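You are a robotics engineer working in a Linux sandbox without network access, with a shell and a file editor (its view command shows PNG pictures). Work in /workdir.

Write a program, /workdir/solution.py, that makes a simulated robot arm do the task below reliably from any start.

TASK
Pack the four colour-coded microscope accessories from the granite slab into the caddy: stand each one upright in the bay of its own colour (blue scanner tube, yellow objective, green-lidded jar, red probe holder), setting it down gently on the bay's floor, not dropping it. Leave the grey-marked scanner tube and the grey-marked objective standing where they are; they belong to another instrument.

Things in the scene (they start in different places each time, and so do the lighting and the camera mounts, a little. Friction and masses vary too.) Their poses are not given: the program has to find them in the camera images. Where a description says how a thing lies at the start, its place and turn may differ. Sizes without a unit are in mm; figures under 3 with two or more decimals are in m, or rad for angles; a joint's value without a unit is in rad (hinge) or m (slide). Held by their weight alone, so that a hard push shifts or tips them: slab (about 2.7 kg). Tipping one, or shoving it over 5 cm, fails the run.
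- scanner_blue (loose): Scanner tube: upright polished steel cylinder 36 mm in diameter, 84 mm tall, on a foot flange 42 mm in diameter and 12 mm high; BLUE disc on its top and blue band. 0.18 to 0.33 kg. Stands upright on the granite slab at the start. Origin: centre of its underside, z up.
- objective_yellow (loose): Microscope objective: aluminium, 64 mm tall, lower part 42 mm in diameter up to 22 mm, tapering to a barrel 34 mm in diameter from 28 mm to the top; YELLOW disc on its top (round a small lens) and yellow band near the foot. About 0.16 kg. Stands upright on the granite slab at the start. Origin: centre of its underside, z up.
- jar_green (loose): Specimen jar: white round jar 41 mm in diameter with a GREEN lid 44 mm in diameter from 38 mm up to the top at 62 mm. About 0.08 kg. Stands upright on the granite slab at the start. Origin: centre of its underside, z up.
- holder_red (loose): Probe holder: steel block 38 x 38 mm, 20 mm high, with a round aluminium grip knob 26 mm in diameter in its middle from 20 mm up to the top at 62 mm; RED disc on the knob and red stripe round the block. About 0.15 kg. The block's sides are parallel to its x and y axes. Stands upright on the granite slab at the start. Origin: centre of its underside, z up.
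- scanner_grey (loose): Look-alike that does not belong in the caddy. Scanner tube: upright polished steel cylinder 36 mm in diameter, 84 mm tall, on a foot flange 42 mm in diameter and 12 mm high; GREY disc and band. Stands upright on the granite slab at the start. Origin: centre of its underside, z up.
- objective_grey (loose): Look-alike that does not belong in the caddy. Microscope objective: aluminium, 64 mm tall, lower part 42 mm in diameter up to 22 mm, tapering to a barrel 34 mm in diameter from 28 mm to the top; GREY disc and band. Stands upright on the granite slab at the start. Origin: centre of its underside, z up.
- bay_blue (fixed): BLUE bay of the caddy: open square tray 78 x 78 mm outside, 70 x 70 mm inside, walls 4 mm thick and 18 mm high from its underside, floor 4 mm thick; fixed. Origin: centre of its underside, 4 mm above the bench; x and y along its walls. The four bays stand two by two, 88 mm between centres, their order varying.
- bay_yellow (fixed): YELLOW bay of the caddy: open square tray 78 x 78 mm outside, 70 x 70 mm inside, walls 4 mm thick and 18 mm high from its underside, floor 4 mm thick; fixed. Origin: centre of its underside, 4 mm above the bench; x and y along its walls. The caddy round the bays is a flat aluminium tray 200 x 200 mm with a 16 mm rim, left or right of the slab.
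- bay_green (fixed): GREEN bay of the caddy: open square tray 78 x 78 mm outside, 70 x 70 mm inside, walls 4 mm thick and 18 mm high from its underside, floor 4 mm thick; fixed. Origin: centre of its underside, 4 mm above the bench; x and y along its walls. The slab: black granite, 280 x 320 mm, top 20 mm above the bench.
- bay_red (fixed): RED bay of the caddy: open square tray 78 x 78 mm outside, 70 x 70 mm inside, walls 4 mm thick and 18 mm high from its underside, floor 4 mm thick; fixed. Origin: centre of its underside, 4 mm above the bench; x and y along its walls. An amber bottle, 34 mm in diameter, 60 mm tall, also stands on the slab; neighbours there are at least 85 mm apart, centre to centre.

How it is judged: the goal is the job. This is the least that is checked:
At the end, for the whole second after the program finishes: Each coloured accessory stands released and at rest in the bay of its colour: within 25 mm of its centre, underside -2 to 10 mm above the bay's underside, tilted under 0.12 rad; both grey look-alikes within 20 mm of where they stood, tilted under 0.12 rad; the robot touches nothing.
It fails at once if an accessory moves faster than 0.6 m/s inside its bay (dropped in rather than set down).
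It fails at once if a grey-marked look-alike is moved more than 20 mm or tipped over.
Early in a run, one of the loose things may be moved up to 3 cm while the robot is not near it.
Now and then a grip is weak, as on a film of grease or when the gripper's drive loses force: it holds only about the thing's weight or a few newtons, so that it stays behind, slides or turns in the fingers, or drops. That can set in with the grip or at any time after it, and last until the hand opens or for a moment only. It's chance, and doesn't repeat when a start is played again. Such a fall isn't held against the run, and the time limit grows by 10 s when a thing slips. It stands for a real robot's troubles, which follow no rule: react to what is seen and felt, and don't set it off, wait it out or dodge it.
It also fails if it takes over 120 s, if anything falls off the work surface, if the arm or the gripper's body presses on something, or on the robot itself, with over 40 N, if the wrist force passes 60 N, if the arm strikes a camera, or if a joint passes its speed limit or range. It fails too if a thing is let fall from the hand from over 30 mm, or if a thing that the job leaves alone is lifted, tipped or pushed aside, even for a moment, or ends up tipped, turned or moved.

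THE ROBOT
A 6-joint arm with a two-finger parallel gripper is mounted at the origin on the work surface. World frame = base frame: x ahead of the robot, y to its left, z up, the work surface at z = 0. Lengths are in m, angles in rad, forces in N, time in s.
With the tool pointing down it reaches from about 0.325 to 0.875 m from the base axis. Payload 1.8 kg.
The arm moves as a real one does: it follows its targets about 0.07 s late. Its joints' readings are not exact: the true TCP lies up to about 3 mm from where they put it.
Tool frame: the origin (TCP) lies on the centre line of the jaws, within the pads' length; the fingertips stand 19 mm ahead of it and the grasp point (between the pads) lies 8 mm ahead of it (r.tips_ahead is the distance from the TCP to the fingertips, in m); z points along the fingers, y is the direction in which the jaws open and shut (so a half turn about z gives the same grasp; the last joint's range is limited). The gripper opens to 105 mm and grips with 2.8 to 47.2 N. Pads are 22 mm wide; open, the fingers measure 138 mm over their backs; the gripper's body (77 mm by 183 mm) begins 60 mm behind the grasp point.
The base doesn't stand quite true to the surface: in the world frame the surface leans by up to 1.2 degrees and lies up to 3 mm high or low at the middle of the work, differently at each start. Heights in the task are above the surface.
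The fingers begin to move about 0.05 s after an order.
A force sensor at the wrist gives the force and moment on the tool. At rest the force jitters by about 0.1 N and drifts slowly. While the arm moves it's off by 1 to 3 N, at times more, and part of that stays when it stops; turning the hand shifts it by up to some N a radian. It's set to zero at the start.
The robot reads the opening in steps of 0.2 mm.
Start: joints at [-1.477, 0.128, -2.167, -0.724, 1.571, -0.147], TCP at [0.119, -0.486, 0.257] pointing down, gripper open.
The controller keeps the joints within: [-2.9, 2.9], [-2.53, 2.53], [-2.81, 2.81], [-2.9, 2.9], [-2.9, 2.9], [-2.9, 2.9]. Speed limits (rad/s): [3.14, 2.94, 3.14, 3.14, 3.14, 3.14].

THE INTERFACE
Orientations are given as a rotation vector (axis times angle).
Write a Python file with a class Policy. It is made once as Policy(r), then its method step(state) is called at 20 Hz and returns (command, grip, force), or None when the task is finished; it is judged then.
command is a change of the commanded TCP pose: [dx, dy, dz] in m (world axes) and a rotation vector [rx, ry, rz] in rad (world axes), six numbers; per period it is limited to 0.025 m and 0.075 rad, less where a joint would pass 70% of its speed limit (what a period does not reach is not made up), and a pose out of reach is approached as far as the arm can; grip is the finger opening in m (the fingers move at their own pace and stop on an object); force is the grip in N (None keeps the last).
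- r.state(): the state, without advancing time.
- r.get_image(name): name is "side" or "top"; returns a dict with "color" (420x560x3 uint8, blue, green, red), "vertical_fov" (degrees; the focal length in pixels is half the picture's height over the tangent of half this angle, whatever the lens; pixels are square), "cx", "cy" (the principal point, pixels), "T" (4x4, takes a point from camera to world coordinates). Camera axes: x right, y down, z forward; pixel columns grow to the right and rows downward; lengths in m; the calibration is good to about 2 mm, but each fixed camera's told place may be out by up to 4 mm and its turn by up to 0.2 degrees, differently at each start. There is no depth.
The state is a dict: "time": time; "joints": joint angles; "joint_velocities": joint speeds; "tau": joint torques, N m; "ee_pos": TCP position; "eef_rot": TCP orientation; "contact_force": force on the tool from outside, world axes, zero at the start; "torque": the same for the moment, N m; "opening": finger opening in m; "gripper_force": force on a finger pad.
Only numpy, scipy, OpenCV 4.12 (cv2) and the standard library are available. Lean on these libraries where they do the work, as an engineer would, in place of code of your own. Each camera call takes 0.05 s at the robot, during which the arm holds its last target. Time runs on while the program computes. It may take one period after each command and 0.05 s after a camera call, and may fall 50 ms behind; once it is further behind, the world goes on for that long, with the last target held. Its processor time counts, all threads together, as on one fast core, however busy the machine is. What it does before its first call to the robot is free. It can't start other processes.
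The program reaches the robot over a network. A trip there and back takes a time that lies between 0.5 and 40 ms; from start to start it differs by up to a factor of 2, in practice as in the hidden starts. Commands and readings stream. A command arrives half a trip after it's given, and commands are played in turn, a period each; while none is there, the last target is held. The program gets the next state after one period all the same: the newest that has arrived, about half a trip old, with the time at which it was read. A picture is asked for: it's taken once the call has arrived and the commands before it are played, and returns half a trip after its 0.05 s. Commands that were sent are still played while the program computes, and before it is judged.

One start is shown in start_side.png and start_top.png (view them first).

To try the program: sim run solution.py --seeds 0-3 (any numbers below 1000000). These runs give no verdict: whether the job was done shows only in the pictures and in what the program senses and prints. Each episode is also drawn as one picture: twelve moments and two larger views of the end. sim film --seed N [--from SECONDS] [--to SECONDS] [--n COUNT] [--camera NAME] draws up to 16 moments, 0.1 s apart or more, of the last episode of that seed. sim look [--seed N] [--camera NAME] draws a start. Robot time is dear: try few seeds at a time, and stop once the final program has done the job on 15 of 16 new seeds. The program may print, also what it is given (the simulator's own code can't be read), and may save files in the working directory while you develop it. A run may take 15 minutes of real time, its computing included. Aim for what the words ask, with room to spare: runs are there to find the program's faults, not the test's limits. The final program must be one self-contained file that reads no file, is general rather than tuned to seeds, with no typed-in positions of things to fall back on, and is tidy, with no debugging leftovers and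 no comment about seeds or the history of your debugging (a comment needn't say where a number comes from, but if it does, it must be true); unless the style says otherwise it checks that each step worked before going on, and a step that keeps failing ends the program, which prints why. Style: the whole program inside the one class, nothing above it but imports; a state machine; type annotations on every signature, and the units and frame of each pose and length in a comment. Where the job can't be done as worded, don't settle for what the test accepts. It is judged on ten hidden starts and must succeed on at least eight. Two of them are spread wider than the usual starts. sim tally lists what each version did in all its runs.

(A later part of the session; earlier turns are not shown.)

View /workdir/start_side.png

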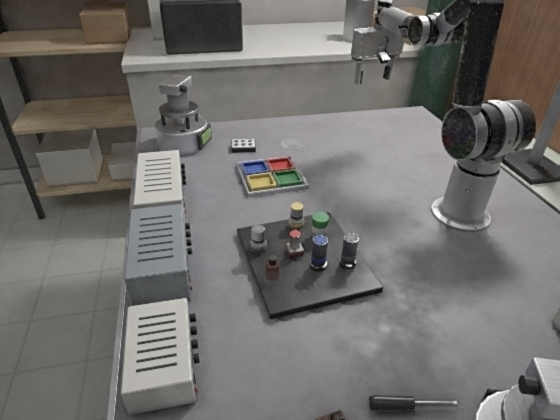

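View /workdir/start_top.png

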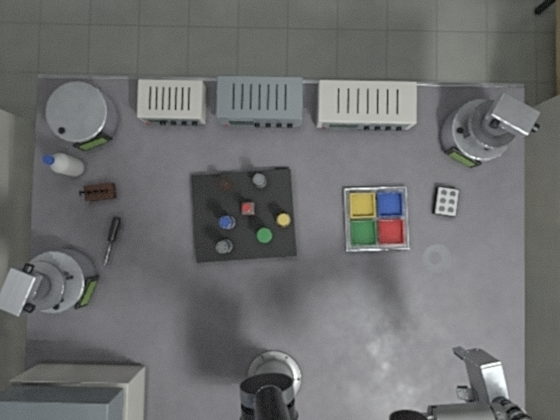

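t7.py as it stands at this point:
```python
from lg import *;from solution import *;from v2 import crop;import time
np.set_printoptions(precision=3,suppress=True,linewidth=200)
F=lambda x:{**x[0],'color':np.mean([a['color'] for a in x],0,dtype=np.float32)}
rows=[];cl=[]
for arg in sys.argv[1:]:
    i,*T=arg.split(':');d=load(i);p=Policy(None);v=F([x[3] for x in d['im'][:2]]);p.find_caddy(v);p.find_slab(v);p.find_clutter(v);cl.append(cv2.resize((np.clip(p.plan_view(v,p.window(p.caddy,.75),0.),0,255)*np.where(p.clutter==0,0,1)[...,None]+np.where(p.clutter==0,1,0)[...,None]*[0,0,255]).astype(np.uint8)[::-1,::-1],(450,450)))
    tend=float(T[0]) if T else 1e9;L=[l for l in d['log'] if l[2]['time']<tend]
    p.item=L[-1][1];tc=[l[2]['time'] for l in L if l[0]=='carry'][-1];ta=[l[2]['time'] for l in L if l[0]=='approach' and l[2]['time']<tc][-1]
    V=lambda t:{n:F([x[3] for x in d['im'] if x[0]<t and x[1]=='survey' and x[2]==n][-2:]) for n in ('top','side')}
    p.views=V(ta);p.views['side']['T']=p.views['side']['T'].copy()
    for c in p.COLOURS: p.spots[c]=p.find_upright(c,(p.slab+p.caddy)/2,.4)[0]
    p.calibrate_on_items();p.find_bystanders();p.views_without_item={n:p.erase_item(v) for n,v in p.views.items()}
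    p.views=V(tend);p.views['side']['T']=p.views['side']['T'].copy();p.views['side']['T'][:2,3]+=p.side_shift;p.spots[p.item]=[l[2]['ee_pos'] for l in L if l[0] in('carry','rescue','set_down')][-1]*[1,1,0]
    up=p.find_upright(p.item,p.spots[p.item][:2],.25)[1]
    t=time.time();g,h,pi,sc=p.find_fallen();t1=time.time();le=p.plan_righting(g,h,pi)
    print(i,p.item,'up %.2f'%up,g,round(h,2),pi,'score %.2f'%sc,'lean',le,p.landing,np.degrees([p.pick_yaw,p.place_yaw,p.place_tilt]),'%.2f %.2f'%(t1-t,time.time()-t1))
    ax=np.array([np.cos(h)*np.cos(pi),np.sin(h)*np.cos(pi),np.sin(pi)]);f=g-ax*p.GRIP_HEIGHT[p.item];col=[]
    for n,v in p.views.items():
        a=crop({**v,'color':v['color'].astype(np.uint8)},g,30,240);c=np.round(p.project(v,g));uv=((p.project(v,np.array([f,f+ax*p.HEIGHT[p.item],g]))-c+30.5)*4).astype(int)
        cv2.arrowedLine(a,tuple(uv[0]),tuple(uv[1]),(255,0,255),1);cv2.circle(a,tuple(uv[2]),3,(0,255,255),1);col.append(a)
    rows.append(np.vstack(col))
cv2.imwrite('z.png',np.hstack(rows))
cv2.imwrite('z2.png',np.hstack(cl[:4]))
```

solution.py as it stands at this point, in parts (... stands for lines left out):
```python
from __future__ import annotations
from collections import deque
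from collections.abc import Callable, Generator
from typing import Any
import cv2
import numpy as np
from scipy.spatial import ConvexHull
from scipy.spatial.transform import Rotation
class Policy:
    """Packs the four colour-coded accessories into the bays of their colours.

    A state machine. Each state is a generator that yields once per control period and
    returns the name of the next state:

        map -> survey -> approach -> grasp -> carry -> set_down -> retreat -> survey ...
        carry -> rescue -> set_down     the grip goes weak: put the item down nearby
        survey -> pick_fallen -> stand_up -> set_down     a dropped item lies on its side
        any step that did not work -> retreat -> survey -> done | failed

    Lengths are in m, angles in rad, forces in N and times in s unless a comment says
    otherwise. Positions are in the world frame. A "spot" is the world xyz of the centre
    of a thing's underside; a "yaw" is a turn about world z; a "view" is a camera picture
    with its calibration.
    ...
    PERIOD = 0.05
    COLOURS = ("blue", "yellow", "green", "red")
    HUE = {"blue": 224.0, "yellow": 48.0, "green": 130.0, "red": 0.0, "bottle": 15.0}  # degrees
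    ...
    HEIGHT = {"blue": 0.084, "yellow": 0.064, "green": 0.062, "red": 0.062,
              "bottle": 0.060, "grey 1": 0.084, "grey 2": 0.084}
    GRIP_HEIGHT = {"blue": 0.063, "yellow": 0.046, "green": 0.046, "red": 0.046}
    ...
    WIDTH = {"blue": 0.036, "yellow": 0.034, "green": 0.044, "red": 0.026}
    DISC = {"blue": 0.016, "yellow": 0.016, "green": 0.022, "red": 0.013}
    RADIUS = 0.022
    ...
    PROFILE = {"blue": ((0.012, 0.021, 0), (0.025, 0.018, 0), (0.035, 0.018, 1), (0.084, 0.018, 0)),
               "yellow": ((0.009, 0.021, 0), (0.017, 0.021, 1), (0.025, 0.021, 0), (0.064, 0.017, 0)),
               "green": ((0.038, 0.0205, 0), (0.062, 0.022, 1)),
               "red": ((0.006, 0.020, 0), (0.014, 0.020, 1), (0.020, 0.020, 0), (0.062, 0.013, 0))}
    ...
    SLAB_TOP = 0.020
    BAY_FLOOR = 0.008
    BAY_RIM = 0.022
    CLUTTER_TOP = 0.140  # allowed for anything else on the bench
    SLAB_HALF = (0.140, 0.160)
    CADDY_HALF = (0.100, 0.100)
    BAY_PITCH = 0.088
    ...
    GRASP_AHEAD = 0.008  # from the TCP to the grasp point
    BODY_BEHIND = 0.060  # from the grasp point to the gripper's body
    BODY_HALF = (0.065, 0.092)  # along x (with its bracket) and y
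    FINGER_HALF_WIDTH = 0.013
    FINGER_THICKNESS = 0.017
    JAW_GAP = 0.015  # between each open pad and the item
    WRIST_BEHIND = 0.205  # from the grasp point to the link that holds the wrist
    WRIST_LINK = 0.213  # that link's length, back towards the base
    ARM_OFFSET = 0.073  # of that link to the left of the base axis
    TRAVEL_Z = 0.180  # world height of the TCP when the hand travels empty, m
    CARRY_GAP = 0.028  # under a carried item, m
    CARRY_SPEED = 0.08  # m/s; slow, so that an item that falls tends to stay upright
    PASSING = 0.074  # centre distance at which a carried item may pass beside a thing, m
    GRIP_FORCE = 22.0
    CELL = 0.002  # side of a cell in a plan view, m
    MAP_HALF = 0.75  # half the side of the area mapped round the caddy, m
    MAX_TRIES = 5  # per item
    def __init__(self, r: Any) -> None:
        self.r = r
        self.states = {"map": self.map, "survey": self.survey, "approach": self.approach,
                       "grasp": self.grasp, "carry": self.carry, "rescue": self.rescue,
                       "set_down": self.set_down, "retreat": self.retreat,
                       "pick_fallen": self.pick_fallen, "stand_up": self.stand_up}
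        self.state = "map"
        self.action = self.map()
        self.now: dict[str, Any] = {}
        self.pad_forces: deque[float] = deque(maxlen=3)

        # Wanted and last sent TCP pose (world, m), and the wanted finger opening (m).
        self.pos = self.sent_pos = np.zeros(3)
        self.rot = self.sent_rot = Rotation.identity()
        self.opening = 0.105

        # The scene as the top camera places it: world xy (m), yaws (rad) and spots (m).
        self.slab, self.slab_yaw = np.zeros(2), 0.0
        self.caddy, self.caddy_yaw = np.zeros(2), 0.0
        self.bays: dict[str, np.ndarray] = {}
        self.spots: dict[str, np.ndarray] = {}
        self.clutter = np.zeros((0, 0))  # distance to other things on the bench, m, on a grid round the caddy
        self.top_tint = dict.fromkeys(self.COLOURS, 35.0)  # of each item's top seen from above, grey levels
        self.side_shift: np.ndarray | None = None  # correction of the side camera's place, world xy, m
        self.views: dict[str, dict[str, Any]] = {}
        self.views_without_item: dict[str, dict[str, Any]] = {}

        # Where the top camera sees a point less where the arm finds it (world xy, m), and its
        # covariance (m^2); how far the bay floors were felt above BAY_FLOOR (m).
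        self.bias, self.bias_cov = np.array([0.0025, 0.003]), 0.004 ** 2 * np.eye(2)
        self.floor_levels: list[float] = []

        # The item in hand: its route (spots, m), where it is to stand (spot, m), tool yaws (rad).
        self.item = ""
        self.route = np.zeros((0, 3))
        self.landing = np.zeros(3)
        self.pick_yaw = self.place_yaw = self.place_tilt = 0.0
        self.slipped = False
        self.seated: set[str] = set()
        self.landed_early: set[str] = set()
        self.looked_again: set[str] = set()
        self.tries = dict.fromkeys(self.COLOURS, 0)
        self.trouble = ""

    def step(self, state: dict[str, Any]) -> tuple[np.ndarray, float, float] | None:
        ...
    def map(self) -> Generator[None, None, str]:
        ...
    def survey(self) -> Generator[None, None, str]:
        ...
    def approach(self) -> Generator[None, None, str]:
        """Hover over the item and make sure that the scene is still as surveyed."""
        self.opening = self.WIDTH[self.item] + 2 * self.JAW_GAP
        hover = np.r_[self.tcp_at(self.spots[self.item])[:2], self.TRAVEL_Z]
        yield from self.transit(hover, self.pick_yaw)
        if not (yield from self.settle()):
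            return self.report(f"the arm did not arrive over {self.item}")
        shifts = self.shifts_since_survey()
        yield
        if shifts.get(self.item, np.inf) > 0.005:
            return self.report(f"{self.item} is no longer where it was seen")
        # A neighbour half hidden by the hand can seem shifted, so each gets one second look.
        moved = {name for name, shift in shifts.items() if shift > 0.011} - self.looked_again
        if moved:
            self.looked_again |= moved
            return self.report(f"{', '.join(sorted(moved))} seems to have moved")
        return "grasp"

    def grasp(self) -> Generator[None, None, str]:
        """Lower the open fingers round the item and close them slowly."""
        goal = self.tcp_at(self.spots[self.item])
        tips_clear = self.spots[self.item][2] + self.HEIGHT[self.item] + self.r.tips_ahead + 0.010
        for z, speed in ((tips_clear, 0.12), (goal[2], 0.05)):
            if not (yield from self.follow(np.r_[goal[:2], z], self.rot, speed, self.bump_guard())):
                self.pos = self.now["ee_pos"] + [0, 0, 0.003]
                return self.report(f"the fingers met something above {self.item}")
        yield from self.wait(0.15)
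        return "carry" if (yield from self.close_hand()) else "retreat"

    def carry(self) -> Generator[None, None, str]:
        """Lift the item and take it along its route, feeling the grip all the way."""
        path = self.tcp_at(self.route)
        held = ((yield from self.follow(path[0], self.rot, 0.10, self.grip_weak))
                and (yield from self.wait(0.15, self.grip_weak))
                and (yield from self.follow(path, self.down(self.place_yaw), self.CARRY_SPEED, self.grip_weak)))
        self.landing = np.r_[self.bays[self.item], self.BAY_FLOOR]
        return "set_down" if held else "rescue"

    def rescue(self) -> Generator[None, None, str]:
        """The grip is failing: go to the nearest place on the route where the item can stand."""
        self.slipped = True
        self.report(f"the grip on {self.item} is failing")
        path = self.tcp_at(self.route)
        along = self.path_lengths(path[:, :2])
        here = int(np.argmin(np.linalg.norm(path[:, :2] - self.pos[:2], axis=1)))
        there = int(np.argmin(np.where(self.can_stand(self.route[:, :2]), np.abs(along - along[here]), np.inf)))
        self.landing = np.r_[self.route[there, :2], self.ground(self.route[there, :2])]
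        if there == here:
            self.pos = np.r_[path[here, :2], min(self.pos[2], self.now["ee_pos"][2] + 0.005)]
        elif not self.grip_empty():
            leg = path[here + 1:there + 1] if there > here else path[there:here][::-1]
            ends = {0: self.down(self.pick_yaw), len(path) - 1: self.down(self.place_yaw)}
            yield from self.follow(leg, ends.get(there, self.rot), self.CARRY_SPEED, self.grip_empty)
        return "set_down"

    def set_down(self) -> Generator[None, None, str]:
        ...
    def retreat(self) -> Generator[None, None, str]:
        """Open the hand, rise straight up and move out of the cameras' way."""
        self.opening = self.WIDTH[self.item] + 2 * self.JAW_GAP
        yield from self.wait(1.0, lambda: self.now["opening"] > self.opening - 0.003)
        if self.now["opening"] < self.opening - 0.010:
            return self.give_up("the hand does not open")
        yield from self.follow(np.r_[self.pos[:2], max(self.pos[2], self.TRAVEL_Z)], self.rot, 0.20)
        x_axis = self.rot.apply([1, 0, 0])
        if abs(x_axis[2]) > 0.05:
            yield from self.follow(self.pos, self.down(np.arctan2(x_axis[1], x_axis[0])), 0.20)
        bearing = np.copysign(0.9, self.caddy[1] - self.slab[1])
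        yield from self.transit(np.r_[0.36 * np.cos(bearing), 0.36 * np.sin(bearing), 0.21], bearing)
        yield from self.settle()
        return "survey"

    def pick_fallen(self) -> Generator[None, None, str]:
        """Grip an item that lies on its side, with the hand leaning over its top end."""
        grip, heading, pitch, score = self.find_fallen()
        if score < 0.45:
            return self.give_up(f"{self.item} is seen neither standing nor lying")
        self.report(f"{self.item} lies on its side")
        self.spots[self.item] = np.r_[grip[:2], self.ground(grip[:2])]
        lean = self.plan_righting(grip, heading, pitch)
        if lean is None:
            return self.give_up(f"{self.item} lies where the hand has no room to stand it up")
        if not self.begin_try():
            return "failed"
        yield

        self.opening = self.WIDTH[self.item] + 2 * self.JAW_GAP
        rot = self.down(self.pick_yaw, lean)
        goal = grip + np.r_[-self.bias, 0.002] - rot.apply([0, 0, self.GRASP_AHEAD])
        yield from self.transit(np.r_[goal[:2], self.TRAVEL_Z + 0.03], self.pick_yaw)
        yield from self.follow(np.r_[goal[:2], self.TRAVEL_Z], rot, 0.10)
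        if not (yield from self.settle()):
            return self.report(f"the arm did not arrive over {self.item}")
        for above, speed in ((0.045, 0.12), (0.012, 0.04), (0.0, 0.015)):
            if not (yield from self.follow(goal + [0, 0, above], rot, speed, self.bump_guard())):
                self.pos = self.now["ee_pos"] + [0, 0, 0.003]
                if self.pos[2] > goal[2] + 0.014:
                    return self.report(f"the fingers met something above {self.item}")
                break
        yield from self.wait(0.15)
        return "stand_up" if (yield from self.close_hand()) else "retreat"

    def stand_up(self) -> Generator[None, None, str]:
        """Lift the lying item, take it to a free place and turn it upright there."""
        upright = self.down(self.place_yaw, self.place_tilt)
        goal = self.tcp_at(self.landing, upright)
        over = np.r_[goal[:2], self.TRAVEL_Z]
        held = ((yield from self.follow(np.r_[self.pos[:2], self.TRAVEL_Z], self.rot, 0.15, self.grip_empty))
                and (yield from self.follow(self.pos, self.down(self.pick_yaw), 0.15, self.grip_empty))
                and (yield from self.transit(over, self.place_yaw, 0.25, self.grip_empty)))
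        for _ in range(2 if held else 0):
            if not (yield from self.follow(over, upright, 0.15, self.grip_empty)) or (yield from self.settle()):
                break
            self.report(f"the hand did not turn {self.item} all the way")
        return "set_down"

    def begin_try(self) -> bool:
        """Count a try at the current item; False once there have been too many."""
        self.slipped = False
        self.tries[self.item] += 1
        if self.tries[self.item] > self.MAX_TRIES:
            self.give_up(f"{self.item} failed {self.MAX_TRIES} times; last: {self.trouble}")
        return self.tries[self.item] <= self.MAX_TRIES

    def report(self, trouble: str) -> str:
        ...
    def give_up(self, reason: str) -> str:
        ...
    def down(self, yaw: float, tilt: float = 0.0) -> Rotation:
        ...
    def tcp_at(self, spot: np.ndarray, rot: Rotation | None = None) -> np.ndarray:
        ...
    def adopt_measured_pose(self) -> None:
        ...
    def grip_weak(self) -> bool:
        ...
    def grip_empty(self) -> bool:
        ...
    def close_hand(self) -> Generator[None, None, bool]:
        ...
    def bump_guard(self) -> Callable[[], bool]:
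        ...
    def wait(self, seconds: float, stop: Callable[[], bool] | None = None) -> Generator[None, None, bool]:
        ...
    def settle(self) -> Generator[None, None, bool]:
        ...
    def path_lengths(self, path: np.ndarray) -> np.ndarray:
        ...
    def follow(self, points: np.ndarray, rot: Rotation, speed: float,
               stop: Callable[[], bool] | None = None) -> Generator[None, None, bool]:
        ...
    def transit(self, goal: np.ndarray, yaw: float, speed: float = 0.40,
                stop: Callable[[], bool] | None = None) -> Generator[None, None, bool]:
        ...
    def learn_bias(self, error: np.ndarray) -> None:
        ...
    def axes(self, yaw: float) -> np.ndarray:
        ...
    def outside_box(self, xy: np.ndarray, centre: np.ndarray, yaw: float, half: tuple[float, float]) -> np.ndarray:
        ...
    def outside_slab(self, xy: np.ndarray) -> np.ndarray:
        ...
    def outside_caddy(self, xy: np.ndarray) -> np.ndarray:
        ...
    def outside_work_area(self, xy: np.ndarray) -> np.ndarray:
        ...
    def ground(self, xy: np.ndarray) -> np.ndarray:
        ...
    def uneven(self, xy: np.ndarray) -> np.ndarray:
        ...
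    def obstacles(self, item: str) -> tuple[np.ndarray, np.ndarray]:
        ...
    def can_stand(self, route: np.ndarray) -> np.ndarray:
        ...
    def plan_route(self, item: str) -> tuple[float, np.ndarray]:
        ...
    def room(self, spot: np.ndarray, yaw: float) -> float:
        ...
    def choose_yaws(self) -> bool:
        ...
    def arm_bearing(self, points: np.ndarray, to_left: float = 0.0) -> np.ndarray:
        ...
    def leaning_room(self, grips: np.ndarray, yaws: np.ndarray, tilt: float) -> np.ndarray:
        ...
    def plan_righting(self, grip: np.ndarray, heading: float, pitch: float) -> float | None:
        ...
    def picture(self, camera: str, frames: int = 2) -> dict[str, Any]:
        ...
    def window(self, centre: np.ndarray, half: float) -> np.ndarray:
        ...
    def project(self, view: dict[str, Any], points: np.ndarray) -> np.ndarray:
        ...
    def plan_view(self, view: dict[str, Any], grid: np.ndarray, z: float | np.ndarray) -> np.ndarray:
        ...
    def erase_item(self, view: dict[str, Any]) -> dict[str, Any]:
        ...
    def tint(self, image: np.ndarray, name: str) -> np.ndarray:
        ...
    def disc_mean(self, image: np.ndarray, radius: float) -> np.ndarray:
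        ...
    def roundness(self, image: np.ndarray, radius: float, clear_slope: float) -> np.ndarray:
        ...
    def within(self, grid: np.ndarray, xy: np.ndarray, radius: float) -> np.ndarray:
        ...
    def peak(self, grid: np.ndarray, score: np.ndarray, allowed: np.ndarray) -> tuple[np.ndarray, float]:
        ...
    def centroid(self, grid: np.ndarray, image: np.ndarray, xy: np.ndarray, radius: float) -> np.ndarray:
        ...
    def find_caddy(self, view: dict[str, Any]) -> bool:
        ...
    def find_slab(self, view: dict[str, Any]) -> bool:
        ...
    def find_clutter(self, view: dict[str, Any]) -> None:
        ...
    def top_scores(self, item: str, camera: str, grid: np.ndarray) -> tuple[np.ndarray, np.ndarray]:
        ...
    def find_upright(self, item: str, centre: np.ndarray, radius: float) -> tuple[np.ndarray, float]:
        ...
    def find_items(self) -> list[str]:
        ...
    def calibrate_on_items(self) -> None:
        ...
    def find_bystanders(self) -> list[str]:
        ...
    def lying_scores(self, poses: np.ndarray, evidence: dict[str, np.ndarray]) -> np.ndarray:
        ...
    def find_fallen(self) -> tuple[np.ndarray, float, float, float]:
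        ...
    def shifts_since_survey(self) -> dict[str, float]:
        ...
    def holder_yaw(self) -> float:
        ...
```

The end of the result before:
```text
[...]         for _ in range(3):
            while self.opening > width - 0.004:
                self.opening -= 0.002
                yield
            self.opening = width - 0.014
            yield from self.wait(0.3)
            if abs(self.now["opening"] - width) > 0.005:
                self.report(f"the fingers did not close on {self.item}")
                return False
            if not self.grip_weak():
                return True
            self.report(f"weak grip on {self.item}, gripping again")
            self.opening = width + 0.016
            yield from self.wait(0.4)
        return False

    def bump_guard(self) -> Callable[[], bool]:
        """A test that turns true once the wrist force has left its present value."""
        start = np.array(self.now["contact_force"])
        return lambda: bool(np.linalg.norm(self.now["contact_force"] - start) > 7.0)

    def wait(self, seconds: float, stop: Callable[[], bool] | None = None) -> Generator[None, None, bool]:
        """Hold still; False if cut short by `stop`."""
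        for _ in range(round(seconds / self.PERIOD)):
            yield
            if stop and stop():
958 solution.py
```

```bash
cd /workdir; python3 - <<'E'
s=open('solution.py').read()
a="""        # Where the top camera sees a point less where the arm finds it (world xy, m), and its
        # covariance (m^2); how far the bay floors were felt above BAY_FLOOR (m).
        self.bias, self.bias_cov = np.array([0.0025, 0.003]), 0.004 ** 2 * np.eye(2)
        self.floor_levels: list[float] = []
"""
b="""        # Where the top camera sees a point less where the arm finds it (world xy, m), starting
        # from the camera's usual offset, and the covariance of that (m^2).
        self.bias, self.bias_cov = np.array([0.0025, 0.003]), 0.004 ** 2 * np.eye(2)
        self.floor_levels: list[float] = []  # how far above BAY_FLOOR each bay's floor was felt, m
"""
assert a in s;s=s.replace(a,b)
s=s.replace("(spot, m), tool yaws (rad).","(spot, m), tool angles (rad).")
s=s.replace("""        self.slipped = False
        self.seated: set[str] = set()
""","""        self.slipped = False

        # Progress.
        self.seated: set[str] = set()
""")
s=s.replace("hover = np.r_[self.tcp_at(self.spots[self.item])[:2], self.TRAVEL_Z]","hover = np.r_[self.tcp_at(self.spots[self.item])[:2], self.TRAVEL_Z]  # TCP, world, m")
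s=s.replace("goal = self.tcp_at(self.spots[self.item])\n","goal = self.tcp_at(self.spots[self.item])  # TCP, world, m\n")
s=s.replace("path = self.tcp_at(self.route)\n","path = self.tcp_at(self.route)  # TCP, world, m\n")
s=s.replace("rot.apply([0, 0, self.GRASP_AHEAD])\n","rot.apply([0, 0, self.GRASP_AHEAD])  # TCP, world, m\n")
s=s.replace("goal = self.tcp_at(self.landing, upright)\n        over = np.r_[goal[:2], self.TRAVEL_Z]","over = np.r_[self.tcp_at(self.landing, upright)[:2], self.TRAVEL_Z]  # TCP, world, m")
s=s.replace("        bearing = np.copysign(0.9,","        # The lookout lies close to the base on the caddy's side: 0.36 m out and 0.21 m up, world frame.\n        bearing = np.copysign(0.9,")
open('solution.py','w').write(s)
E
grep -o "def [a-z_]*" solution.py | sort | uniq -d; sed -n '425,$p' solution.py | grep -c . ; sed -n '425,640p' solution.py; sim run solution.py --seeds 100-107 | grep -v drawn
```

```text
480

    def settle(self) -> Generator[None, None, bool]:
        """Let the arm catch up; False if it stays short of the wanted pose."""
        yield from self.wait(0.15)
        for _ in range(20):
            turn = (Rotation.from_rotvec(self.now["eef_rot"]) * self.rot.inv()).magnitude()
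            if np.linalg.norm(self.now["ee_pos"] - self.pos) < 0.004 and turn < 0.02:
                return True
            yield
        self.adopt_measured_pose()
        return False

    def path_lengths(self, path: np.ndarray) -> np.ndarray:
        """Strictly rising distance along a path at each of its points, m."""
        return np.r_[0, np.cumsum(np.linalg.norm(np.diff(path, axis=0), axis=1) + 1e-9)]

    def follow(self, points: np.ndarray, rot: Rotation, speed: float,
               stop: Callable[[], bool] | None = None) -> Generator[None, None, bool]:
        """Move the TCP through world points (m) at a speed (m/s), turning to `rot`; False if stopped."""
        path = np.vstack([self.pos, points])
        along = self.path_lengths(path)
        start = self.rot
        # The turn about z is taken relative to the arm, so that the wrist never winds up.
        x_axes = np.array([start.apply([1, 0, 0]), rot.apply([1, 0, 0])]) @ [1, 1j, 0]
        places = path[[0, -1]] @ [1, 1j, 0]
        spin = np.diff(np.angle(x_axes / places) + np.angle(places))[0]
        lean = ((Rotation.from_euler("z", spin) * start).inv() * rot).as_rotvec()  # tool frame
        cruise = int(max(along[-1] / speed, np.linalg.norm([spin, *lean]) / 1.1) / self.PERIOD) + 1
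        pace = np.convolve(np.ones(cruise), np.hanning(9)[1:-1])
        for share in np.cumsum(pace) / pace.sum():
            self.pos = np.array([np.interp(share * along[-1], along, axis) for axis in path.T])
            self.rot = Rotation.from_euler("z", share * spin) * start * Rotation.from_rotvec(share * lean)
            yield
            if stop and stop():
                return False
        return True

    def transit(self, goal: np.ndarray, yaw: float, speed: float = 0.40,
                stop: Callable[[], bool] | None = None) -> Generator[None, None, bool]:
        """Swing the hand round the base at a speed (m/s) to a world position (m) and yaw; False if stopped."""
        ends = [(np.hypot(p[0], p[1]), np.arctan2(p[1], p[0]), p[2]) for p in (self.pos, goal)]
        radius, bearing, z = np.linspace(*ends, 30).T
        arc = np.c_[radius * np.cos(bearing), radius * np.sin(bearing), z]
        return (yield from self.follow(arc, self.down(yaw), speed, stop))

    def learn_bias(self, error: np.ndarray) -> None:
        """Kalman update of the camera's bias from a placing error (world xy, m).

        The jaws centre an item along the tool's y axis only; along x it keeps the offset at
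        which it was picked, and that offset turns with the hand.
        """
        kept = np.outer(self.axes(self.place_yaw)[:, 0], self.axes(self.pick_yaw)[:, 0])
        effect = np.eye(2) - kept
        gain = self.bias_cov @ effect.T @ np.linalg.inv(effect @ self.bias_cov @ effect.T + 0.003 ** 2 * np.eye(2))
        self.bias = self.bias + gain @ error
        self.bias_cov = (np.eye(2) - gain @ effect) @ self.bias_cov

    # ------------------------------------------------------------------ planning

    def axes(self, yaw: float) -> np.ndarray:
        """The world directions, as columns, of x and y axes turned by a yaw."""
        return np.array([[np.cos(yaw), -np.sin(yaw)], [np.sin(yaw), np.cos(yaw)]])

    def outside_box(self, xy: np.ndarray, centre: np.ndarray, yaw: float, half: tuple[float, float]) -> np.ndarray:
        """Distance (m) of world points from a turned rectangle; negative inside it."""
        excess = np.abs((xy - centre) @ self.axes(yaw)) - half
        x, y = excess[..., 0], excess[..., 1]
        return np.hypot(x.clip(0), y.clip(0)) + np.minimum(np.maximum(x, y), 0)

    def outside_slab(self, xy: np.ndarray) -> np.ndarray:
        return self.outside_box(xy, self.slab, self.slab_yaw, self.SLAB_HALF)

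    def outside_caddy(self, xy: np.ndarray) -> np.ndarray:
        return self.outside_box(xy, self.caddy, self.caddy_yaw, self.CADDY_HALF)

    def outside_work_area(self, xy: np.ndarray) -> np.ndarray:
        """Distance (m) of world points beyond the uncluttered ground of slab, caddy and base."""
        signs = np.array([[1, 1], [1, -1], [-1, 1], [-1, -1]])
        hull = ConvexHull(np.vstack([self.slab + signs * self.SLAB_HALF @ self.axes(self.slab_yaw).T,
                                     self.caddy + signs * self.CADDY_HALF @ self.axes(self.caddy_yaw).T, [0, 0]]))
        return (xy @ hull.equations[:, :2].T + hull.equations[:, 2]).max(-1)

    def ground(self, xy: np.ndarray) -> np.ndarray:
        """World height (m) at which a thing stands at world points xy."""
        return np.where(self.outside_slab(xy) < 0, self.SLAB_TOP,
                        np.where(self.outside_caddy(xy) < 0, self.BAY_FLOOR, 0.0))

    def uneven(self, xy: np.ndarray) -> np.ndarray:
        """Whether an item at world points xy (m) is over the slab's edge or the caddy."""
        return (np.abs(self.outside_slab(xy)) < 0.026) | (self.outside_caddy(xy) < 0.032)

    def obstacles(self, item: str) -> tuple[np.ndarray, np.ndarray]:
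        """World xy and world height of the top (m) of every thing but this item."""
        tops = np.array([spot + [0, 0, self.HEIGHT[name]] for name, spot in self.spots.items() if name != item])
        return tops[:, :2], tops[:, 2]

    def can_stand(self, route: np.ndarray) -> np.ndarray:
        """At which points of a route (world xy, m) the current item can be set down."""
        centres, tops = self.obstacles(self.item)
        body = self.ground(route) + self.GRIP_HEIGHT[self.item] + self.BODY_BEHIND
        needed = np.where(tops > body[:, None] - 0.018, 0.135, 0.085)
        clear = (np.linalg.norm(route[:, None] - centres, axis=-1) > needed).all(1) & ~self.uneven(route)
        clear[[0, -1]] = True
        return clear

    def plan_route(self, item: str) -> tuple[float, np.ndarray]:
        """Cost and spots (m) of the best of a family of Bezier curves from an item to its bay.

        The item is carried low and beside the other things where there is room, else over them.
        """
        start, goal = self.spots[item][:2], self.bays[item]
        ring = np.array([self.axes(yaw)[:, 0] for yaw in np.arange(12) * np.pi / 6])
        handles = np.vstack([[0, 0], 0.12 * ring, 0.26 * ring])
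        t = np.linspace(0, 1, 50)[:, None]
        curves = ((1 - t) ** 3 * start + 3 * t * (1 - t) ** 2 * (start + handles)[:, None, None]
                  + t ** 3 * goal + 3 * t ** 2 * (1 - t) * (goal + handles)[None, :, None]).reshape(-1, len(t), 2)

        centres, tops = self.obstacles(item)
        gaps = np.linalg.norm(curves[:, :, None] - centres, axis=-1)
        climb = np.where(gaps < self.PASSING, tops - self.SLAB_TOP, 0).max(-1)
        crowding = (np.clip(1 - gaps / 0.11, 0, 1) ** 2).sum(-1)
        astray = (self.outside_work_area(curves) > 0.01) | (np.linalg.norm(curves, axis=-1) < 0.365)
        steps = np.linalg.norm(np.gradient(curves, axis=1), axis=-1)
        cost = (steps * (1 + 15 * climb + 25 * crowding + self.uneven(curves) + 100 * astray)).sum(-1)
        cost += 5 * climb.max(-1)

        best = int(np.argmin(cost))
        height = self.SLAB_TOP + self.CARRY_GAP + climb[best]
        # The first lift takes the fingertips above the item's top, in case it stays behind.
        height[0] = max(height[0], self.spots[item][2] + 0.046)
        along = self.path_lengths(curves[best])
        apart = np.clip(np.abs(along[:, None] - along) - 0.012, 0, None)
        return float(cost[best]), np.c_[curves[best], (height - 1.2 * apart).max(-1)]

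    def room(self, spot: np.ndarray, yaw: float) -> float:
        """Least gap (m) between the other things and the open hand round the item at a spot."""
        centres, tops = self.obstacles(self.item)
        reach = self.WIDTH[self.item] / 2 + self.JAW_GAP + self.FINGER_THICKNESS
        fingers = self.outside_box(centres, spot[:2], yaw, (self.FINGER_HALF_WIDTH, reach))
        tall = tops > spot[2] + self.GRIP_HEIGHT[self.item] + self.BODY_BEHIND - 0.018
        body = self.outside_box(centres[tall], spot[:2], yaw, self.BODY_HALF)
        return float(np.r_[fingers, body].min()) - self.RADIUS

    def choose_yaws(self) -> bool:
        """Choose the hand's yaw at the item and at its bay; False if either is too crowded."""
        spot, bay = self.spots[self.item], np.r_[self.bays[self.item], self.BAY_FLOOR]
        turns = np.radians(np.arange(-90, 91, 5))
        radial, bay_radial = np.arctan2(spot[1], spot[0]), np.arctan2(bay[1], bay[0])
        self.pick_yaw = max(radial + turns,
                            key=lambda yaw: min(self.room(spot, yaw), 0.035) - 0.004 * abs(yaw - radial))
        yaws = bay_radial + turns
        if self.item == "red":  # its square block is set parallel to the bay's walls
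            yaws = self.pick_yaw + self.caddy_yaw - self.holder_yaw() + np.arange(-4, 5) * np.pi / 2
            yaws = yaws[np.abs(yaws - bay_radial) < 1.7]
        self.place_yaw = max(yaws, key=lambda yaw: min(self.room(bay, yaw), 0.025) - 0.01 * abs(yaw - self.pick_yaw))
        bay_free = np.linalg.norm(self.obstacles(self.item)[0] - bay[:2], axis=1).min() > 0.06
        return bool(bay_free and min(self.room(spot, self.pick_yaw), self.room(bay, self.place_yaw)) > 0.004)

    def arm_bearing(self, points: np.ndarray, to_left: float = 0.0) -> np.ndarray:
        """Yaw of the arm's plane when world points (m) lie `to_left` (m) of the wrist."""
        reach = np.linalg.norm(points[:, :2], axis=1)
        return np.arctan2(points[:, 1], points[:, 0]) - np.arcsin(((self.ARM_OFFSET + to_left) / reach).clip(-1, 1))

    def leaning_room(self, grips: np.ndarray, yaws: np.ndarray, tilt: float) -> np.ndarray:
        """Least gap (m) round a tilted hand and wrist, for each world grasp point (m) and yaw."""
        side = self.WIDTH[self.item] / 2 + self.JAW_GAP + self.FINGER_THICKNESS / 2
        # Spheres on the fingers, the body's edges, bracket and wrist: tool xyz from the grasp point, radius.
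        hand = np.array([[0, y, z, 0.013] for y in (-side, side) for z in (-0.012, -0.035)]
                        + [[x, y, z, 0.007] for x in (-0.018, 0.018) for z in (-0.065, -0.130)
                           for y in np.linspace(-0.087, 0.087, 9)]
                        + [[-0.045, 0, -0.075, 0.022], [0, 0, -0.16, 0.035], [0, 0, -self.WRIST_BEHIND, 0.040]])
        frames = np.array([self.down(yaw, tilt).as_matrix() for yaw in yaws])
        points = grips[:, None] + hand[:, :3] @ frames.transpose(0, 2, 1)
        plane = self.arm_bearing(points[:, -1])
        link = np.cross(frames[:, :, 2], np.c_[-np.sin(plane), np.cos(plane), 0 * plane])
        link *= self.WRIST_LINK / np.linalg.norm(link, axis=1, keepdims=True)
        points = np.hstack([points, points[:, -1:] - link[:, None] * np.array([[0.33], [0.67], [1.0]])])
        radii = np.r_[hand[:, 3], 0.040, 0.045, 0.060]

        xy, z = points[..., :2], points[..., 2]
        cells = ((xy - self.caddy + self.MAP_HALF) / self.CELL).astype(int).clip(0, len(self.clutter) - 1)
        solids = [(np.linalg.norm(xy - centre, axis=-1) - self.RADIUS, top)
                  for centre, top in zip(*self.obstacles(self.item))]
        solids += [(self.outside_slab(xy), self.SLAB_TOP), (self.outside_caddy(xy), self.BAY_RIM),
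                   (0 * z, 0.0), (self.clutter[cells[..., 0], cells[..., 1]], self.CLUTTER_TOP)]
        gaps = [np.hypot(beside.clip(0), (z - top).clip(0)) - radii for beside, top in solids]
        return np.minimum(np.min(gaps, (0, 2)), np.linalg.norm(xy[:, -1], axis=1) - 0.17)

    def plan_righting(self, grip: np.ndarray, heading: float, pitch: float) -> float | None:
        """Choose how to stand a lying item up; returns the hand's tilt for the pick, None if none fits.

        `grip` is the world point (m) to grip it at; its top points to `heading`, `pitch` above level.
        The hand picks it leaning one way and puts it down leaning the other way, across the arm.
        """
        places = self.window((self.slab + self.caddy) / 2, 0.36)[::15, ::15].reshape(-1, 2)
        reach = np.linalg.norm(places, axis=1)
        apart = np.linalg.norm(places[:, None] - self.obstacles(self.item)[0], axis=-1).min(1)
        places = places[(reach > 0.39) & (reach < 0.70) & (apart > 0.085) & (self.outside_work_area(places) < -0.02)
                        & (np.abs(self.outside_slab(places)) > 0.04) & (self.outside_caddy(places) > 0.045)]
        if not len(places):
            return None
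        spots = np.c_[places, self.ground(places)]
        best, chosen = 0.0, None
        for sign, yaw in ((1, heading), (-1, heading + np.pi)):
            if abs(np.angle(np.exp(1j * yaw) / complex(*grip[:2]))) > 2.3:
                continue
            for lean in np.radians([45, 35, 25, 12, 0]):
                pick_room = self.leaning_room(grip[None], np.array([yaw]), -sign * lean)[0]
                # What the hand cannot turn, the item makes up by rocking onto its base.
                needed = np.pi / 2 - pitch - lean
                tilt = min(needed, np.radians(70))
                if pick_room < 0.003 or needed - tilt > np.radians(21):
                    continue
                for left in (1, -1):
                    yaws = self.arm_bearing(spots, left * self.WRIST_BEHIND * np.sin(tilt)) + sign * left * np.pi / 2
                    room = self.leaning_room(spots + [0, 0, self.GRIP_HEIGHT[self.item]], yaws, sign * tilt)
seed 100: ran (77.6 s, 0.47 s of it while the program computed)
  peaks (forces smoothed over 0.04 s; joint_speed as a share of its limit): {'wrist_N': 11.8, 'joint_speed': 0.35}
  printed:
     17.7 s  blue packed, 10 mm from the centre of its bay
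     35.7 s  red packed, 4 mm from the centre of its bay
     55.2 s  yellow packed, 1 mm from the centre of its bay
     76.3 s  green packed, 2 mm from the centre of its bay
    Done: all four accessories stand in their bays.
seed 101: ran (95.42 s, 0.43 s of it while the program computed)
  peaks (forces smoothed over 0.04 s; joint_speed as a share of its limit): {'wrist_N': 11.51, 'joint_speed': 0.33}
  printed:
     22.5 s  yellow packed, 2 mm from the centre of its bay
     43.0 s  red packed, 0 mm from the centre of its bay
     52.1 s  the grip on green is failing
     75.2 s  green packed, 5 mm from the centre of its bay
     94.1 s  blue packed, 4 mm from the centre of its bay
    Done: all four accessories stand in their bays.
seed 102: ran (76.23 s, 0.45 s of it while the program computed)
  peaks (forces smoothed over 0.04 s; joint_speed as a share of its limit): {'wrist_N': 11.11, 'joint_speed': 0.35}
  printed:
     17.4 s  green packed, 2 mm from the centre of its bay
     35.4 s  red packed, 5 mm from the centre of its bay
     55.9 s  blue packed, 3 mm from the centre of its bay
     74.9 s  yellow packed, 2 mm from the centre of its bay
    Done: all four accessories stand in their bays.
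seed 103: ran (74.68 s, 0.59 s of it while the program computed)
  peaks (forces smoothed over 0.04 s; joint_speed as a share of its limit): {'wrist_N': 9.36, 'joint_speed': 0.26}
  printed:
     16.3 s  blue packed, 7 mm from the centre of its bay
     33.7 s  green packed, 3 mm from the centre of its bay
     51.1 s  yellow packed, 0 mm from the centre of its bay
     57.4 s  weak grip on red, gripping again
     73.4 s  red packed, 8 mm from the centre of its bay
    Done: all four accessories stand in their bays.
seed 104: ran (82.53 s, 0.5 s of it while the program computed)
  peaks (forces smoothed over 0.04 s; joint_speed as a share of its limit): {'wrist_N': 12.04, 'joint_speed': 0.34}
  printed:
     18.7 s  red packed, 3 mm from the centre of its bay
     38.5 s  yellow packed, 7 mm from the centre of its bay
     58.0 s  blue packed, 1 mm from the centre of its bay
     63.5 s  weak grip on green, gripping again
     81.2 s  green packed, 3 mm from the centre of its bay
    Done: all four accessories stand in their bays.
seed 105: ran (83.25 s, 0.6 s of it while the program computed)
  peaks (forces smoothed over 0.04 s; joint_speed as a share of its limit): {'wrist_N': 12.83, 'joint_speed': 0.33}
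  printed:
     19.0 s  blue packed, 7 mm from the centre of its bay
     39.7 s  green packed, 3 mm from the centre of its bay
     62.0 s  red packed, 4 mm from the centre of its bay
     81.9 s  yellow packed, 2 mm from the centre of its bay
    Done: all four accessories stand in their bays.
seed 106: ran (77.23 s, 0.52 s of it while the program computed)
  peaks (forces smoothed over 0.04 s; joint_speed as a share of its limit): {'wrist_N': 8.53, 'joint_speed': 0.3}
  printed:
     19.4 s  blue packed, 2 mm from the centre of its bay
     36.4 s  red packed, 5 mm from the centre of its bay
     55.0 s  yellow packed, 2 mm from the centre of its bay
     75.9 s  green packed, 2 mm from the centre of its bay
    Done: all four accessories stand in their bays.
seed 107: ran (80.84 s, 0.57 s of it while the program computed)
  peaks (forces smoothed over 0.04 s; joint_speed as a share of its limit): {'wrist_N': 12.21, 'joint_speed': 0.31}
  printed:
     16.2 s  green packed, 7 mm from the centre of its bay
     36.9 s  yellow packed, 3 mm from the centre of its bay
     58.0 s  blue packed, 1 mm from the centre of its bay
     79.5 s  red packed, 1 mm from the centre of its bay
    Done: all four accessories stand in their bays.
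8 run
```

```bash
cd /workdir; sim run solution.py --seeds 108-115 | grep -v drawn; sim tally | tail -8; python3 - <<'E'
import cv2,glob,numpy as np
T=[]
for s in range(100,116):
    a=cv2.imread(sorted(glob.glob(f'pics/film_*_{s}.png'))[-1]);b=cv2.resize(a[800:1090,760:1070],(465,435),interpolation=cv2.INTER_CUBIC);cv2.putText(b,str(s),(5,25),0,.8,(0,255,255),2);T.append(b)
cv2.imwrite('z.png',np.vstack([np.hstack(T[i:i+4]) for i in range(0,16,4)]))
E
```

View /workdir/z.png

```text
seed 108: ran (81.55 s, 0.46 s of it while the program computed)
  peaks (forces smoothed over 0.04 s; joint_speed as a share of its limit): {'wrist_N': 8.98, 'joint_speed': 0.38}
  printed:
     18.8 s  red packed, 9 mm from the centre of its bay
     36.8 s  yellow packed, 2 mm from the centre of its bay
     57.5 s  blue packed, 3 mm from the centre of its bay
     80.2 s  green packed, 3 mm from the centre of its bay
    Done: all four accessories stand in their bays.
seed 109: ran (77.61 s, 0.47 s of it while the program computed)
  peaks (forces smoothed over 0.04 s; joint_speed as a share of its limit): {'wrist_N': 12.1, 'joint_speed': 0.32}
  printed:
     19.0 s  red packed, 11 mm from the centre of its bay
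     38.2 s  blue packed, 6 mm from the centre of its bay
     57.0 s  yellow packed, 2 mm from the centre of its bay
     76.3 s  green packed, 8 mm from the centre of its bay
    Done: all four accessories stand in their bays.
seed 110: ran (78.96 s, 0.54 s of it while the program computed)
  peaks (forces smoothed over 0.04 s; joint_speed as a share of its limit): {'wrist_N': 12.19, 'joint_speed': 0.38}
  printed:
     18.3 s  yellow packed, 12 mm from the centre of its bay
     35.7 s  green packed, 2 mm from the centre of its bay
     55.6 s  blue packed, 8 mm from the centre of its bay
     77.6 s  red packed, 4 mm from the centre of its bay
    Done: all four accessories stand in their bays.
seed 111: ran (79.97 s, 0.58 s of it while the program computed)
  peaks (forces smoothed over 0.04 s; joint_speed as a share of its limit): {'wrist_N': 11.95, 'joint_speed': 0.34}
  printed:
     16.8 s  blue packed, 8 mm from the centre of its bay
     35.3 s  red packed, 5 mm from the centre of its bay
     55.9 s  yellow packed, 2 mm from the centre of its bay
     78.7 s  green packed, 2 mm from the centre of its bay
    Done: all four accessories stand in their bays.
seed 112: ran (78.76 s, 0.72 s of it while the program computed)
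  peaks (forces smoothed over 0.04 s; joint_speed as a share of its limit): {'wrist_N': 13.42, 'joint_speed': 0.34}
  printed:
     20.2 s  green packed, 1 mm from the centre of its bay
     38.7 s  red packed, 4 mm from the centre of its bay
     56.9 s  yellow packed, 2 mm from the centre of its bay
     77.4 s  blue packed, 3 mm from the centre of its bay
    Done: all four accessories stand in their bays.
seed 113: ran (84.14 s, 0.66 s of it while the program computed)
  peaks (forces smoothed over 0.04 s; joint_speed as a share of its limit): {'wrist_N': 13.33, 'joint_speed': 0.34}
  printed:
     19.5 s  green packed, 3 mm from the centre of its bay
     37.7 s  blue packed, 3 mm from the centre of its bay
     60.4 s  red packed, 2 mm from the centre of its bay
     82.8 s  yellow packed, 6 mm from the centre of its bay
    Done: all four accessories stand in their bays.
seed 114: ran (80.63 s, 0.69 s of it while the program computed)
  peaks (forces smoothed over 0.04 s; joint_speed as a share of its limit): {'wrist_N': 12.66, 'joint_speed': 0.33}
  printed:
     19.9 s  yellow packed, 8 mm from the centre of its bay
     38.8 s  red packed, 4 mm from the centre of its bay
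     58.6 s  blue packed, 5 mm from the centre of its bay
     79.3 s  green packed, 3 mm from the centre of its bay
    Done: all four accessories stand in their bays.
seed 115: ran (87.84 s, 0.47 s of it while the program computed)
  peaks (forces smoothed over 0.04 s; joint_speed as a share of its limit): {'wrist_N': 17.76, 'joint_speed': 0.33}
  printed:
     17.8 s  blue packed, 1 mm from the centre of its bay
     38.0 s  red packed, 3 mm from the centre of its bay
     63.2 s  green packed, 1 mm from the centre of its bay
     86.5 s  yellow packed, 2 mm from the centre of its bay
    Done: all four accessories stand in their bays.
8 run
version 9, devf.py: 2 runs, on seeds 40,44; peak wrist force 9 N, highest fall 28 mm, largest shift of a thing to be left alone 0 mm
version 10, devf.py: 2 runs, on seeds 41,46; peak wrist force 4 N, highest fall 64 mm, largest shift of a thing to be left alone 0 mm
version 11, devf.py: 2 runs, on seeds 42,45; peak wrist force 5 N, highest fall 22 mm, largest shift of a thing to be left alone 0 mm
version 12, devf.py: 1 runs, on seeds 40; peak wrist force 8 N, highest fall 18 mm, largest shift of a thing to be left alone 0 mm
version 13, devf.py: 1 runs, on seeds 41; peak wrist force 2 N, highest fall 57 mm, largest shift of a thing to be left alone 0 mm
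version 14, devf.py: 1 runs, on seeds 45; peak wrist force 39 N, highest fall 35 mm, largest shift of a thing to be left alone 0 mm
version 15, devf.py: 1 runs, on seeds 47; peak wrist force 7 N, highest fall 34 mm, largest shift of a thing to be left alone 0 mm
version 16, solution.py as it stands: 16 runs, on seeds 100-115; peak wrist force 18 N, highest fall 0 mm, largest shift of a thing to be left alone 0 mm
```

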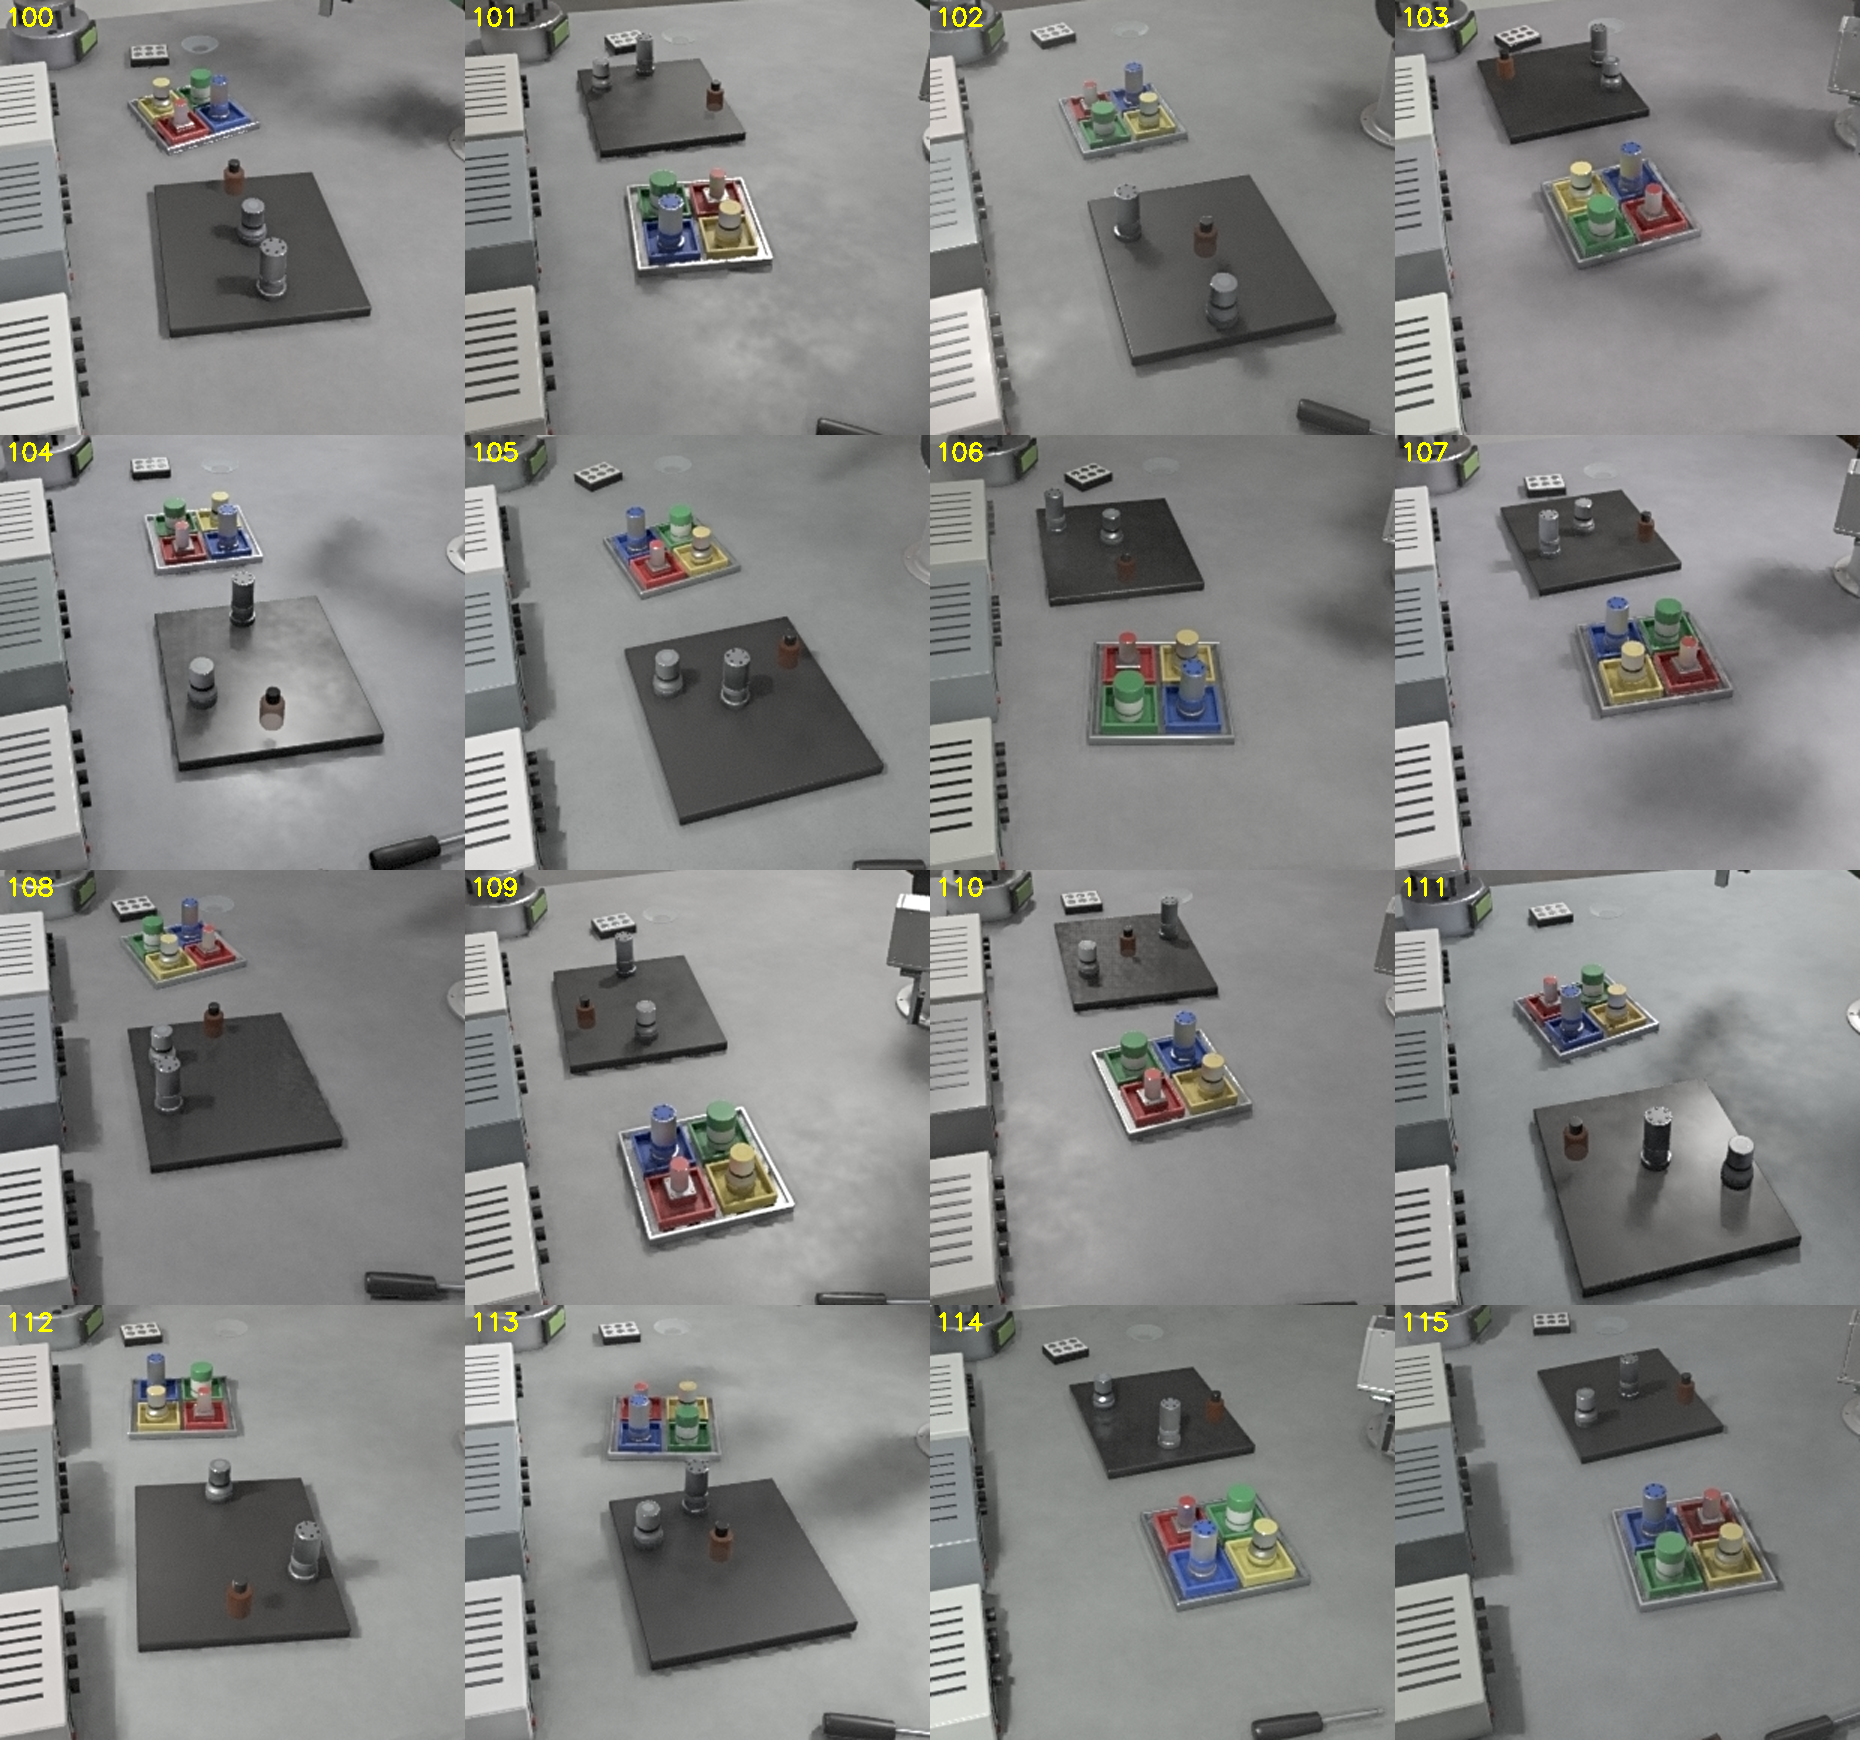

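```bash
cd /workdir; cat > t10.py <<'E'
exec(open('t7.py').read().replace("sys.argv[1:]","['635746']"))
class R: tips_ahead=.019
p.r=R();st=dict(L[-1][2]);p.now=st;p.adopt_measured_pose();p.state='pick_fallen';p.action=p.pick_fallen();prev=None;mx=np.zeros(2)
while p.state!='survey':
    if p.state!=prev: prev=p.state;print(round(st['time'],1),prev,p.pos,p.rot.apply([0,0,1]))
    c,o,f=p.step(st);mx=np.maximum(mx,[np.linalg.norm(c[:3]),np.linalg.norm(c[3:])]);w=p.WIDTH[p.item]
    st={**st,'time':st['time']+.05,'ee_pos':p.pos.copy(),'eef_rot':p.rot.as_rotvec(),'opening':max(o,w),'gripper_force':22.*(o<w)}
    p.states['survey']=lambda:iter([None])
print('largest step',mx)
import ast
T=ast.parse(open('solution.py').read());print([type(n).__name__ for n in T.body if not isinstance(n,(ast.Import,ast.ImportFrom))],[f.name for f in ast.walk(T) if isinstance(f,ast.FunctionDef) and (f.returns is None or any(a.annotation is None for a in f.args.args[1:]))])
E
python3 t10.py; grep -niE "seed|debug|open\(" solution.py; sim tally | cut -c1-190; mkdir -p dev; mv t*.py v*.py *.txt dev*.py per.py an1.py lg.py probe.py z*.png v_*.png data dev/; rm -rf __pycache__; ls
```

```text
635746 green up 0.54 [0.676 0.081 0.02 ] 5.86 0.0 score 0.82 lean -0.4363323129985824 [0.398 0.025 0.   ] [335.73  -69.966  65.   ] 0.21 0.01
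14.7 pick_fallen [0.224 0.281 0.211] [ 0.002  0.001 -1.   ]
 14.7 s  green lies on its side
22.1 stand_up [0.676 0.077 0.03 ] [-0.385  0.174 -0.906]
27.1 set_down [0.393 0.029 0.18 ] [ 0.31  -0.851 -0.423]
31.3 retreat [0.393 0.029 0.035] [ 0.31  -0.851 -0.423]
largest step [0.019 0.055]
['ClassDef'] []
versions 1-4: 28 runs
version 5, devf.py: 1 runs, on seeds 40; peak wrist force 2 N, highest fall 35 mm, largest shift of a thing to be left alone 0 mm
version 6, devf.py: 1 runs, on seeds 41; peak wrist force 12 N, highest fall 85 mm, largest shift of a thing to be left alone 0 mm
version 7, devf.py: 1 runs, on seeds 42; peak wrist force 11 N, highest fall 9 mm, largest shift of a thing to be left alone 0 mm
version 8, devf.py: 1 runs, on seeds 43; peak wrist force 5 N, highest fall 58 mm, largest shift of a thing to be left alone 0 mm
version 9, devf.py: 2 runs, on seeds 40,44; peak wrist force 9 N, highest fall 28 mm, largest shift of a thing to be left alone 0 mm
version 10, devf.py: 2 runs, on seeds 41,46; peak wrist force 4 N, highest fall 64 mm, largest shift of a thing to be left alone 0 mm
version 11, devf.py: 2 runs, on seeds 42,45; peak wrist force 5 N, highest fall 22 mm, largest shift of a thing to be left alone 0 mm
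version 12, devf.py: 1 runs, on seeds 40; peak wrist force 8 N, highest fall 18 mm, largest shift of a thing to be left alone 0 mm
version 13, devf.py: 1 runs, on seeds 41; peak wrist force 2 N, highest fall 57 mm, largest shift of a thing to be left alone 0 mm
version 14, devf.py: 1 runs, on seeds 45; peak wrist force 39 N, highest fall 35 mm, largest shift of a thing to be left alone 0 mm
version 15, devf.py: 1 runs, on seeds 47; peak wrist force 7 N, highest fall 34 mm, largest shift of a thing to be left alone 0 mm
version 16, solution.py as it stands: 16 runs, on seeds 100-115; peak wrist force 18 N, highest fall 0 mm, largest shift of a thing to be left alone 0 mm
dev
pics
solution.py
start_side.png
start_top.png
```

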